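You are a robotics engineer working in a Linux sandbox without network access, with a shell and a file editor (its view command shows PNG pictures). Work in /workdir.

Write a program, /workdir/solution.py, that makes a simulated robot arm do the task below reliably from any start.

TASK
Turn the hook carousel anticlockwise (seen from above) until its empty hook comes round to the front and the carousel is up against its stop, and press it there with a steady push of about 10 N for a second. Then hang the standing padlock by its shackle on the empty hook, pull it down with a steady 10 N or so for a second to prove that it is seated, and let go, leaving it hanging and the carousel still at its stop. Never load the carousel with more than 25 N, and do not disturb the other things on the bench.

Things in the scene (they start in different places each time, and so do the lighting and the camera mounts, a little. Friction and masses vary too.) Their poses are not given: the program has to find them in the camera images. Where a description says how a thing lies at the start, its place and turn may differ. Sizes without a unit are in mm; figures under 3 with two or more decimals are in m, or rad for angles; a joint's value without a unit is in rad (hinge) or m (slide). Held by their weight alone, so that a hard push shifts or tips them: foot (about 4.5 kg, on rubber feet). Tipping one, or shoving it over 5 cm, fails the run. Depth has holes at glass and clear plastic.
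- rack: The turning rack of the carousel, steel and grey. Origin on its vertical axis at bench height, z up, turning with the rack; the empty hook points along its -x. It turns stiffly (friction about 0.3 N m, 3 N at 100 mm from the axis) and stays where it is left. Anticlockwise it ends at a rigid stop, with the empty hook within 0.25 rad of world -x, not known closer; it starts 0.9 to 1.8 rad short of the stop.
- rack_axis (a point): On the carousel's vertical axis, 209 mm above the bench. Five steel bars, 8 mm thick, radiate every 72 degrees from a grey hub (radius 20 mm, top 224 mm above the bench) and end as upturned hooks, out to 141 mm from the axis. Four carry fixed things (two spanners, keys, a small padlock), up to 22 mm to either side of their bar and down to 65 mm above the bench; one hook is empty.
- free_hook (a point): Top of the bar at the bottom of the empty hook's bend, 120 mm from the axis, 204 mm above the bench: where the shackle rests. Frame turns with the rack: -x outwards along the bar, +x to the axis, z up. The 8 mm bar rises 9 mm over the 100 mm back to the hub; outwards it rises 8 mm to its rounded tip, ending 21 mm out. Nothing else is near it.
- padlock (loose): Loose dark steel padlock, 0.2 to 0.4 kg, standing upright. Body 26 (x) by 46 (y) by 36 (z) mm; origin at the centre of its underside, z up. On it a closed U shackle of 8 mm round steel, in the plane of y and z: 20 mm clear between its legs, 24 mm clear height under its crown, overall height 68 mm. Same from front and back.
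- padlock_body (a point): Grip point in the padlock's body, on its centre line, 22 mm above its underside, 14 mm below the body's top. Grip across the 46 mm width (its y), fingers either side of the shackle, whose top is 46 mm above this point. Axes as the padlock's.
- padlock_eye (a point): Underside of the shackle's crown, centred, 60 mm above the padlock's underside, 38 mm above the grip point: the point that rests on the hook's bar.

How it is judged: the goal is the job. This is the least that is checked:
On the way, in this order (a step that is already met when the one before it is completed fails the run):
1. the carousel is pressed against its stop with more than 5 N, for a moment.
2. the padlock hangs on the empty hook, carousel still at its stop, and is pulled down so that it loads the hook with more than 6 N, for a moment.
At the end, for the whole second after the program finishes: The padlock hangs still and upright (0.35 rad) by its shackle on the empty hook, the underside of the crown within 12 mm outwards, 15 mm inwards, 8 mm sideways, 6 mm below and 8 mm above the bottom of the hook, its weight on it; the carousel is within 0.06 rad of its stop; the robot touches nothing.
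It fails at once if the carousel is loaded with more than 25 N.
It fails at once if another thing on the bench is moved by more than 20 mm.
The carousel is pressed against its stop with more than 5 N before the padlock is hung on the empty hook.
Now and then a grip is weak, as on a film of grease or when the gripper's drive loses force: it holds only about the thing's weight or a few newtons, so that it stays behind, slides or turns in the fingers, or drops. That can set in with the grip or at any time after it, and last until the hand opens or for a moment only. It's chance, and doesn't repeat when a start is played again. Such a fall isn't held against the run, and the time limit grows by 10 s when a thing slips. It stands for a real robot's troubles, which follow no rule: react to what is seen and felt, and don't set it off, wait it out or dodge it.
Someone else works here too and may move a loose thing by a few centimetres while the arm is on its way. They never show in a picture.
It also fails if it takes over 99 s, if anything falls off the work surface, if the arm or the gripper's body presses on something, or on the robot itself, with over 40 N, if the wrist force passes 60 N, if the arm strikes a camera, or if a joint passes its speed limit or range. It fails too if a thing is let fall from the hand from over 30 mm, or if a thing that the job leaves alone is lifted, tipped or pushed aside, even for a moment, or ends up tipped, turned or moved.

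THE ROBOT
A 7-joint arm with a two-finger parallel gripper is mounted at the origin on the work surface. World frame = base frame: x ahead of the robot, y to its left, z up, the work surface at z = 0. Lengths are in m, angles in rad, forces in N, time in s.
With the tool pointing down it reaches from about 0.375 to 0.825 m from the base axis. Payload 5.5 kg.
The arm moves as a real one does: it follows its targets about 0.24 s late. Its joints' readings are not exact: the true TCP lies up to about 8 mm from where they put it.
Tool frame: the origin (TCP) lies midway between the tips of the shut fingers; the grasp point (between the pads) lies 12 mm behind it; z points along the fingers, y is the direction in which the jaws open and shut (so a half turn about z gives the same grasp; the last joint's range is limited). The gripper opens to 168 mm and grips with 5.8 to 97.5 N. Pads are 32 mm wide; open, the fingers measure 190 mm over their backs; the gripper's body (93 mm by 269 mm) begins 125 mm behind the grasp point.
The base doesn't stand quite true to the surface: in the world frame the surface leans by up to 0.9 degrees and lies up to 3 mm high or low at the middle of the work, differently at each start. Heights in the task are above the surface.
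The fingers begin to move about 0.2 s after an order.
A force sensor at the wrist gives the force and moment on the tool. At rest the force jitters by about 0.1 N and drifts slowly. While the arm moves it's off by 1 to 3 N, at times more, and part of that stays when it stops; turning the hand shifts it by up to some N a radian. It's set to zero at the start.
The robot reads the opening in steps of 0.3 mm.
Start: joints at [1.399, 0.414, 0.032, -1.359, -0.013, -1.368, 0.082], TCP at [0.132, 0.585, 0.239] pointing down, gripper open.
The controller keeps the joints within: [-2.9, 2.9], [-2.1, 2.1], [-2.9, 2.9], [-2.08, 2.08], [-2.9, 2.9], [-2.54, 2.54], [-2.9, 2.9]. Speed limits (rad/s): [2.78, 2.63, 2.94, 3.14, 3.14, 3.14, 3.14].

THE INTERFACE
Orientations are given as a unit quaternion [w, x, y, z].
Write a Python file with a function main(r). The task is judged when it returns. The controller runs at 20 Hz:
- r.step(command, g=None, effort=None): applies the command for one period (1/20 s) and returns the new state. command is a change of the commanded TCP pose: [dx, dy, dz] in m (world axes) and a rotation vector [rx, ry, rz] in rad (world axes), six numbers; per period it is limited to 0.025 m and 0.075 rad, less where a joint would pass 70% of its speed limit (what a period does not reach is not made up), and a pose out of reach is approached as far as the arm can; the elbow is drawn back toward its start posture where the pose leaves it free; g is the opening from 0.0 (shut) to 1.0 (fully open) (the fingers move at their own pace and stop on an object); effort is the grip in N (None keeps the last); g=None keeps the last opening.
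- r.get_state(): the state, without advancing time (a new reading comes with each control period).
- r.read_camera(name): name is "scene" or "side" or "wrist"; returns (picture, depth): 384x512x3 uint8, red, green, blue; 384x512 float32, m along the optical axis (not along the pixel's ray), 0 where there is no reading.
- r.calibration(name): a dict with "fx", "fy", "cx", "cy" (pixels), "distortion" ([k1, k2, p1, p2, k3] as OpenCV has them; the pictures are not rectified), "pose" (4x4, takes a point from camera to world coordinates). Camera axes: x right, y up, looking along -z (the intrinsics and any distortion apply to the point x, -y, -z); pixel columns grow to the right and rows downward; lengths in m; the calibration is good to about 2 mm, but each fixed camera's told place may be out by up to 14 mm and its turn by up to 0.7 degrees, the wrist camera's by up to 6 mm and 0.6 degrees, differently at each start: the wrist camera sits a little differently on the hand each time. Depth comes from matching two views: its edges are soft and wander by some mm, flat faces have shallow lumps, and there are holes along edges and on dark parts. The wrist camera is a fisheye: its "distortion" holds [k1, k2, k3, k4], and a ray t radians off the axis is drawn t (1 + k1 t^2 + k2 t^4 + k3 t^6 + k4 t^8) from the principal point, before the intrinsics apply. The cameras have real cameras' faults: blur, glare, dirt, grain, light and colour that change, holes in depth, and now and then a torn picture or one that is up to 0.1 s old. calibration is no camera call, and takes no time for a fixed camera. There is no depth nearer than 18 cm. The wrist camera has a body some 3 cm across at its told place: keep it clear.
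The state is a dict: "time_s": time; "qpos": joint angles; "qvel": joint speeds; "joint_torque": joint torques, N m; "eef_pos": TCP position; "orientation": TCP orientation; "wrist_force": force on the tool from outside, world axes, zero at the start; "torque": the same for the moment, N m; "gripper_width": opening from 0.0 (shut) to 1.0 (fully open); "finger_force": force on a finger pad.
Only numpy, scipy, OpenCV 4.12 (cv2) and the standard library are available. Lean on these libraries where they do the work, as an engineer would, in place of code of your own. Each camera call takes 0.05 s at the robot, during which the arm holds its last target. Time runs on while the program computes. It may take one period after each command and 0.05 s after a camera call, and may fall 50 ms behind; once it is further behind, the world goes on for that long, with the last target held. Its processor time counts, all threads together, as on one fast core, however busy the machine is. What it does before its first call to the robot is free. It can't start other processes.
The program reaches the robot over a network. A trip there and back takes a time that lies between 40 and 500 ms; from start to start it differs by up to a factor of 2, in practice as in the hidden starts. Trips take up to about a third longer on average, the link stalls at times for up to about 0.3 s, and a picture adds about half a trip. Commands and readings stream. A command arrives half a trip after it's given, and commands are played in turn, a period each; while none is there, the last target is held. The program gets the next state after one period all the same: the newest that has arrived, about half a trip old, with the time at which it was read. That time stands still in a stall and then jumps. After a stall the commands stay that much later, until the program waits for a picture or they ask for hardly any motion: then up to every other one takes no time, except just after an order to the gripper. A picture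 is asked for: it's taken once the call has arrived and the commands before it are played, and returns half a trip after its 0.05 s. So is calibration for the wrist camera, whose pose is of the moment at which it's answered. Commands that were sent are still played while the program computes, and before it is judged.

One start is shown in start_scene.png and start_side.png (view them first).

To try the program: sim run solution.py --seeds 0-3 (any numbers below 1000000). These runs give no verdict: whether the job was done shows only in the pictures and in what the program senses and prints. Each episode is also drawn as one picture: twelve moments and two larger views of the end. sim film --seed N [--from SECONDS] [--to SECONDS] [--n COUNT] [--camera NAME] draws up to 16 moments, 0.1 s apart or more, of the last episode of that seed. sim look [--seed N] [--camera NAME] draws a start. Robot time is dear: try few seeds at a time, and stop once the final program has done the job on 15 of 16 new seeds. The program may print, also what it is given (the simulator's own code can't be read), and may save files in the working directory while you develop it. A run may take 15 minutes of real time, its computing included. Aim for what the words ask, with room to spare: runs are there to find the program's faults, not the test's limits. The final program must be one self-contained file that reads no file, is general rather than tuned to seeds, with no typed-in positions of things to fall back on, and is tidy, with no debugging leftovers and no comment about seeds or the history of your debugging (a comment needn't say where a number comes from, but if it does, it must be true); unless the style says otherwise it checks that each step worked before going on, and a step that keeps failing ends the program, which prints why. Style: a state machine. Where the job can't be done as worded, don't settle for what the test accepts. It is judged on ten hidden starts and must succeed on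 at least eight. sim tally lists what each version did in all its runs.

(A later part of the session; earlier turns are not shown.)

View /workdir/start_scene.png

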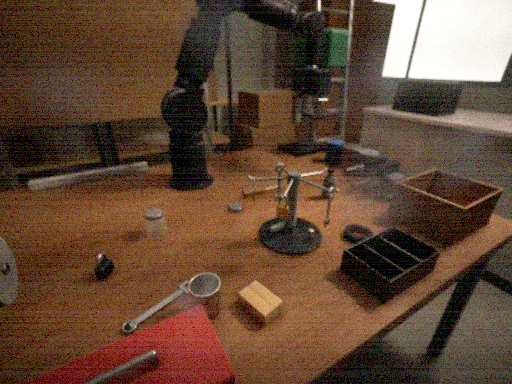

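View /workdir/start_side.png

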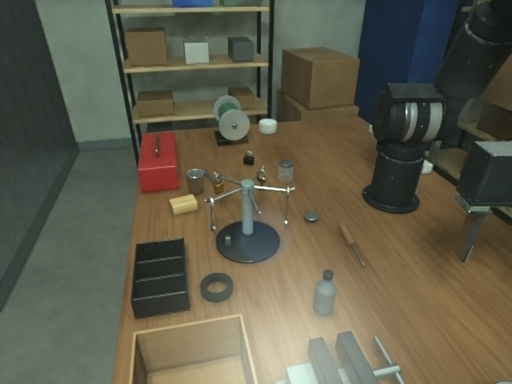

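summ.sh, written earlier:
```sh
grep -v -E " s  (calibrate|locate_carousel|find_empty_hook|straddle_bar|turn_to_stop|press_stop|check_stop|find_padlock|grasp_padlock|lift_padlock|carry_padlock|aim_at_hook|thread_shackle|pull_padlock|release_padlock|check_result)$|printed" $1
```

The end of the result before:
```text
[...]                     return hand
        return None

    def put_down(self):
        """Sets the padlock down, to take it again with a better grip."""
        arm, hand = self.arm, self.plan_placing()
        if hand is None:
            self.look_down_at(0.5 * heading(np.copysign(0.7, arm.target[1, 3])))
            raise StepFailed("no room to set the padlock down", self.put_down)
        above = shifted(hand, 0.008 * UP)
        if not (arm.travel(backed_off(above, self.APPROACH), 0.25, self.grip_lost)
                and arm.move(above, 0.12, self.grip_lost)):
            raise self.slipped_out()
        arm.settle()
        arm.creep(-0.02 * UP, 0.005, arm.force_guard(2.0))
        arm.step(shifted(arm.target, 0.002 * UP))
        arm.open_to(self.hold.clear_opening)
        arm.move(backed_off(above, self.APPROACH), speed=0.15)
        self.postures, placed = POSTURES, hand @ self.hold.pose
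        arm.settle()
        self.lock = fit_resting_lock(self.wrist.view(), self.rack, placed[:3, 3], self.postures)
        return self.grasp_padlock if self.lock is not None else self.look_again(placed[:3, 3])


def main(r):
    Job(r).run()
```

```bash
cd /workdir && python3 - <<'E'
import cv2,glob,numpy as np
fs=[sorted(glob.glob(f'pics/film_*_{s}.png'))[-1] for s in range(200,216)]
print(fs)
for k in range(2):
    tiles=[]
    for f,s in list(zip(fs,range(200,216)))[8*k:8*k+8]:
        im=cv2.imread(f)
        w=cv2.resize(im[780:940,220:380],(360,360),interpolation=cv2.INTER_CUBIC)
        sd=cv2.resize(im[760:1000,780:1020],(360,360),interpolation=cv2.INTER_CUBIC)
        t=np.hstack([w,sd]); cv2.putText(t,str(s),(5,25),0,0.9,(0,255,255),2); tiles.append(t)
    cv2.imwrite(f'end{k}.png',np.vstack([np.hstack(tiles[i:i+2]) for i in range(0,8,2)]))
E
sim tally | tail -60; cat b2.txt | sed -n '/seed 205/,/seed 206/p'
```

View /workdir/end0.png

View /workdir/end1.png

```text
['pics/film_44_200.png', 'pics/film_44_201.png', 'pics/film_44_202.png', 'pics/film_44_203.png', 'pics/film_44_204.png', 'pics/film_44_205.png', 'pics/film_44_206.png', 'pics/film_44_207.png', 'pics/film_48_208.png', 'pics/film_48_209.png', 'pics/film_48_210.png', 'pics/film_48_211.png', 'pics/film_52_212.png', 'pics/film_52_213.png', 'pics/film_52_214.png', 'pics/film_52_215.png']
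version 1, cap0.py: 1 runs, on seeds 0; peak wrist force 0 N, highest fall 0 mm, largest shift of a thing to be left alone 0 mm
version 2, cap1.py: 3 runs, on seeds 4-6; peak wrist force 3 N, highest fall 0 mm, largest shift of a thing to be left alone 0 mm
version 3, exp2.py: 1 runs, on seeds 5; peak wrist force 54 N, highest fall 0 mm, largest shift of a thing to be left alone 0 mm
version 4, rec.py: 23 runs, on seeds 5-15,102,105; peak wrist force 39 N, highest fall 222 mm, largest shift of a thing to be left alone 0 mm
version 5, solution.py: 8 runs, on seeds 100-107; peak wrist force 64 N, highest fall 0 mm, largest shift of a thing to be left alone 0 mm
version 6, solution.py as it stands: 16 runs, on seeds 200-215; peak wrist force 20 N, highest fall 0 mm, largest shift of a thing to be left alone 0 mm
seed 205: ran (79.81 s, 0.05 s of it while the program computed)
  peaks (forces smoothed over 0.04 s; joint_speed as a share of its limit): {'wrist_N': 19.5, 'joint_speed': 0.44}; upsets: ['foot was moved 21 mm at 8.7 s']
  printed:
      0.0 s  calibrate
      0.0 s  locate_carousel
      0.0 s  find_empty_hook
      5.1 s  straddle_bar
     11.2 s  turn_to_stop
     16.3 s  press_stop
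             pressed with 11.3 N
     21.2 s  check_stop
     22.7 s  find_padlock
     25.1 s  grasp_padlock
     31.9 s  lift_padlock
     33.7 s  put_down
     43.6 s  grasp_padlock
     51.3 s  lift_padlock
     53.2 s  carry_padlock
     56.7 s  aim_at_hook
     58.4 s  thread_shackle
     67.5 s  pull_padlock
             pulled with 9.8 N
     74.8 s  release_padlock
     76.5 s  check_result
    Done: the padlock hangs on the empty hook, with the carousel at its stop.
seed 206: ran (58.28 s)
seed 205 drawn, picture: /workdir/pics/film_44_205.png
seed 206 drawn, picture: /workdir/pics/film_44_206.png
```

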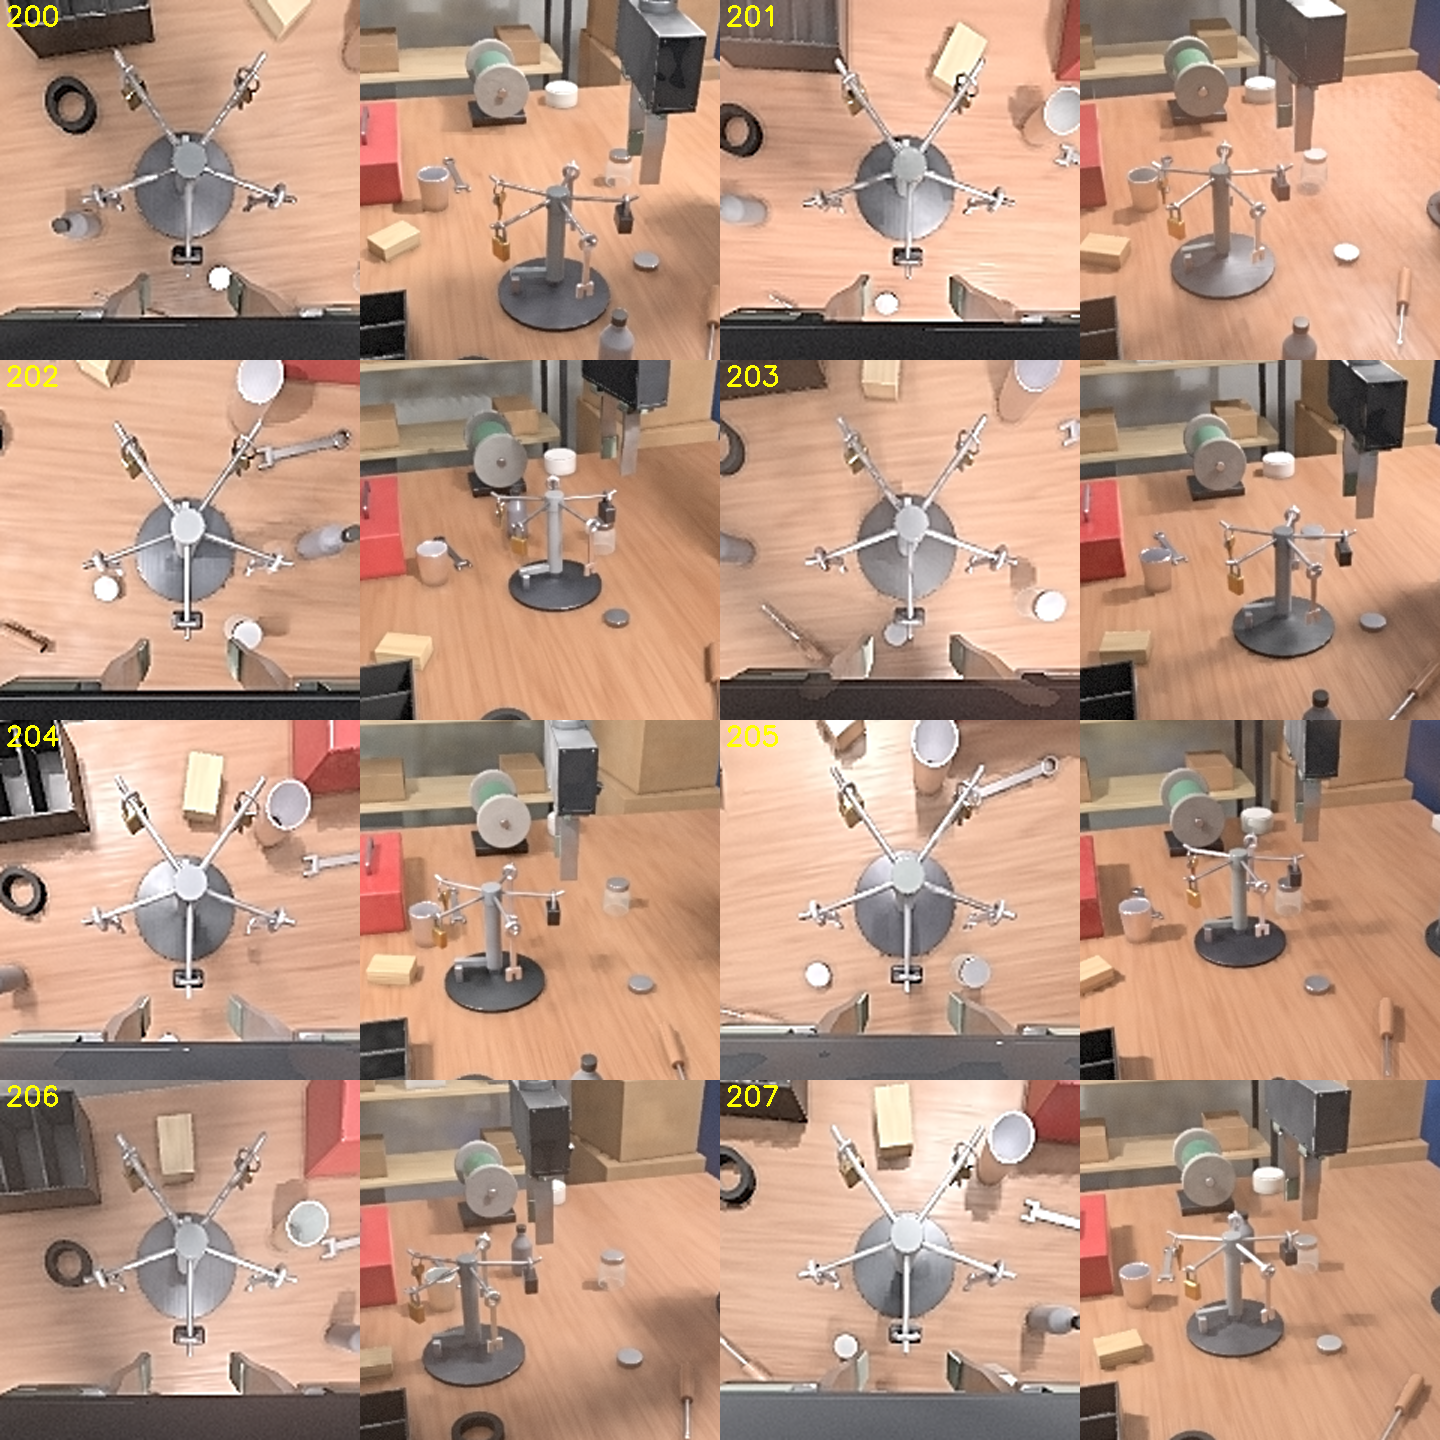

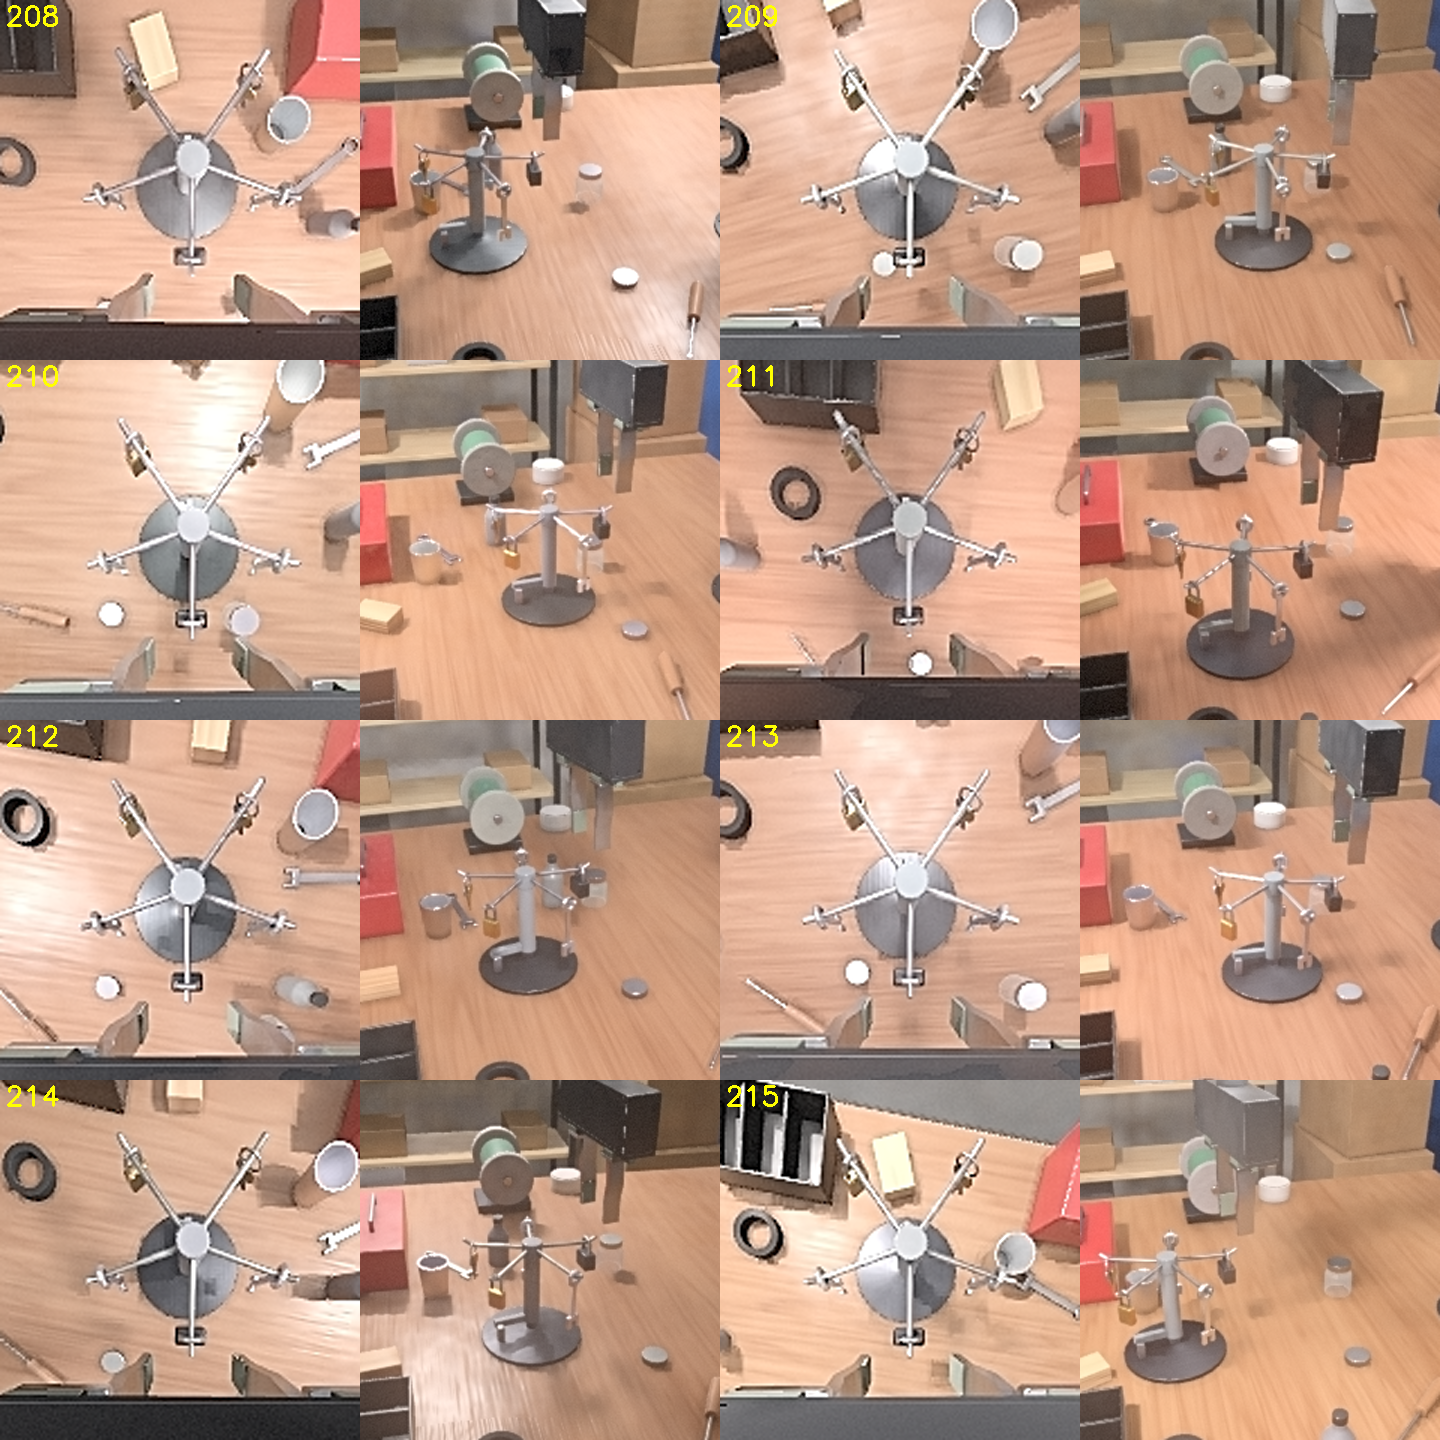

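```bash
cd /workdir && cat b2.txt b3.txt b4.txt | grep -E "^seed .*ran|upsets|failed" | sed 's/peaks (forces.*limit)//' ; grep -n -i -E "seed|debug|todo|open\(|pickle|imwrite" solution.py; python3 - <<'E'
import ast,re,collections
src=open('solution.py').read(); t=ast.parse(src)
names=set()
for n in ast.walk(t):
    if isinstance(n,(ast.FunctionDef,ast.ClassDef)): names.add(n.name)
    elif isinstance(n,ast.Name) and isinstance(n.ctx,ast.Store): names.add(n.id)
    elif isinstance(n,ast.Attribute) and isinstance(n.ctx,ast.Store): names.add(n.attr)
    elif isinstance(n,ast.alias): names.add(n.asname or n.name)
print('used once:',[n for n in names if len(re.findall(r'\b'+re.escape(n)+r'\b',src))<2])
E
md5sum solution.py; sh summ.sh b1.txt | grep -E "seed .*ran|upsets|failed|Giving"| sed 's/peaks (forces.*limit)//'
```

```text
seed 200: ran (58.16 s)
seed 201: ran (57.3 s)
seed 202: ran (62.8 s)
seed 203: ran (58.15 s)
seed 204: ran (60.23 s)
seed 205: ran (79.81 s, 0.05 s of it while the program computed)
  : {'wrist_N': 19.5, 'joint_speed': 0.44}; upsets: ['foot was moved 21 mm at 8.7 s']
seed 206: ran (58.28 s)
seed 207: ran (80.84 s)
  : {'wrist_N': 11.71, 'joint_speed': 0.43}; upsets: ['foot was moved 16 mm at 6.0 s']
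             failed: no steady pull; the grip may be sliding
seed 208: ran (57.65 s)
seed 209: ran (66.32 s)
seed 210: ran (69.7 s)
  : {'wrist_N': 13.65, 'joint_speed': 0.42}; upsets: ['foot was moved 23 mm at 9.1 s']
seed 211: ran (61.7 s)
  : {'wrist_N': 13.4, 'joint_speed': 0.41}; upsets: ['foot was moved 22 mm at 8.8 s']
seed 212: ran (60.95 s)
seed 213: ran (64.29 s)
seed 214: ran (62.72 s)
  : {'wrist_N': 12.74, 'joint_speed': 0.42}; upsets: ['foot was moved 24 mm at 7.6 s']
seed 215: ran (81.91 s)
  : {'wrist_N': 17.1, 'joint_speed': 0.44}; upsets: ['foot was moved 25 mm at 6.9 s']
             failed: no steady pull; the grip may be sliding
used once: ['main']
3ee2cb05ca07aefea52cec7ae41ba4cc  solution.py
seed 100: ran (56.2 s)
seed 101: ran (58.73 s, 0.11 s of it while the program computed)
  : {'wrist_N': 63.52, 'joint_speed': 0.44}; upsets: ['foot was moved 26 mm at 8.1 s']
seed 103: ran (60.13 s)
  : {'wrist_N': 16.6, 'joint_speed': 0.43}; upsets: ['foot was moved 18 mm at 6.7 s']
             failed: the carousel has been moved
seed 104: ran (58.55 s)
seed 105: ran (65.92 s)
  : {'wrist_N': 12.98, 'joint_speed': 0.42}; upsets: ['foot was moved 29 mm at 9.2 s']
             failed: the carousel did not stop near the front
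             failed: the carousel has been moved
seed 106: ran (57.83 s)
seed 107: ran (59.28 s)
```

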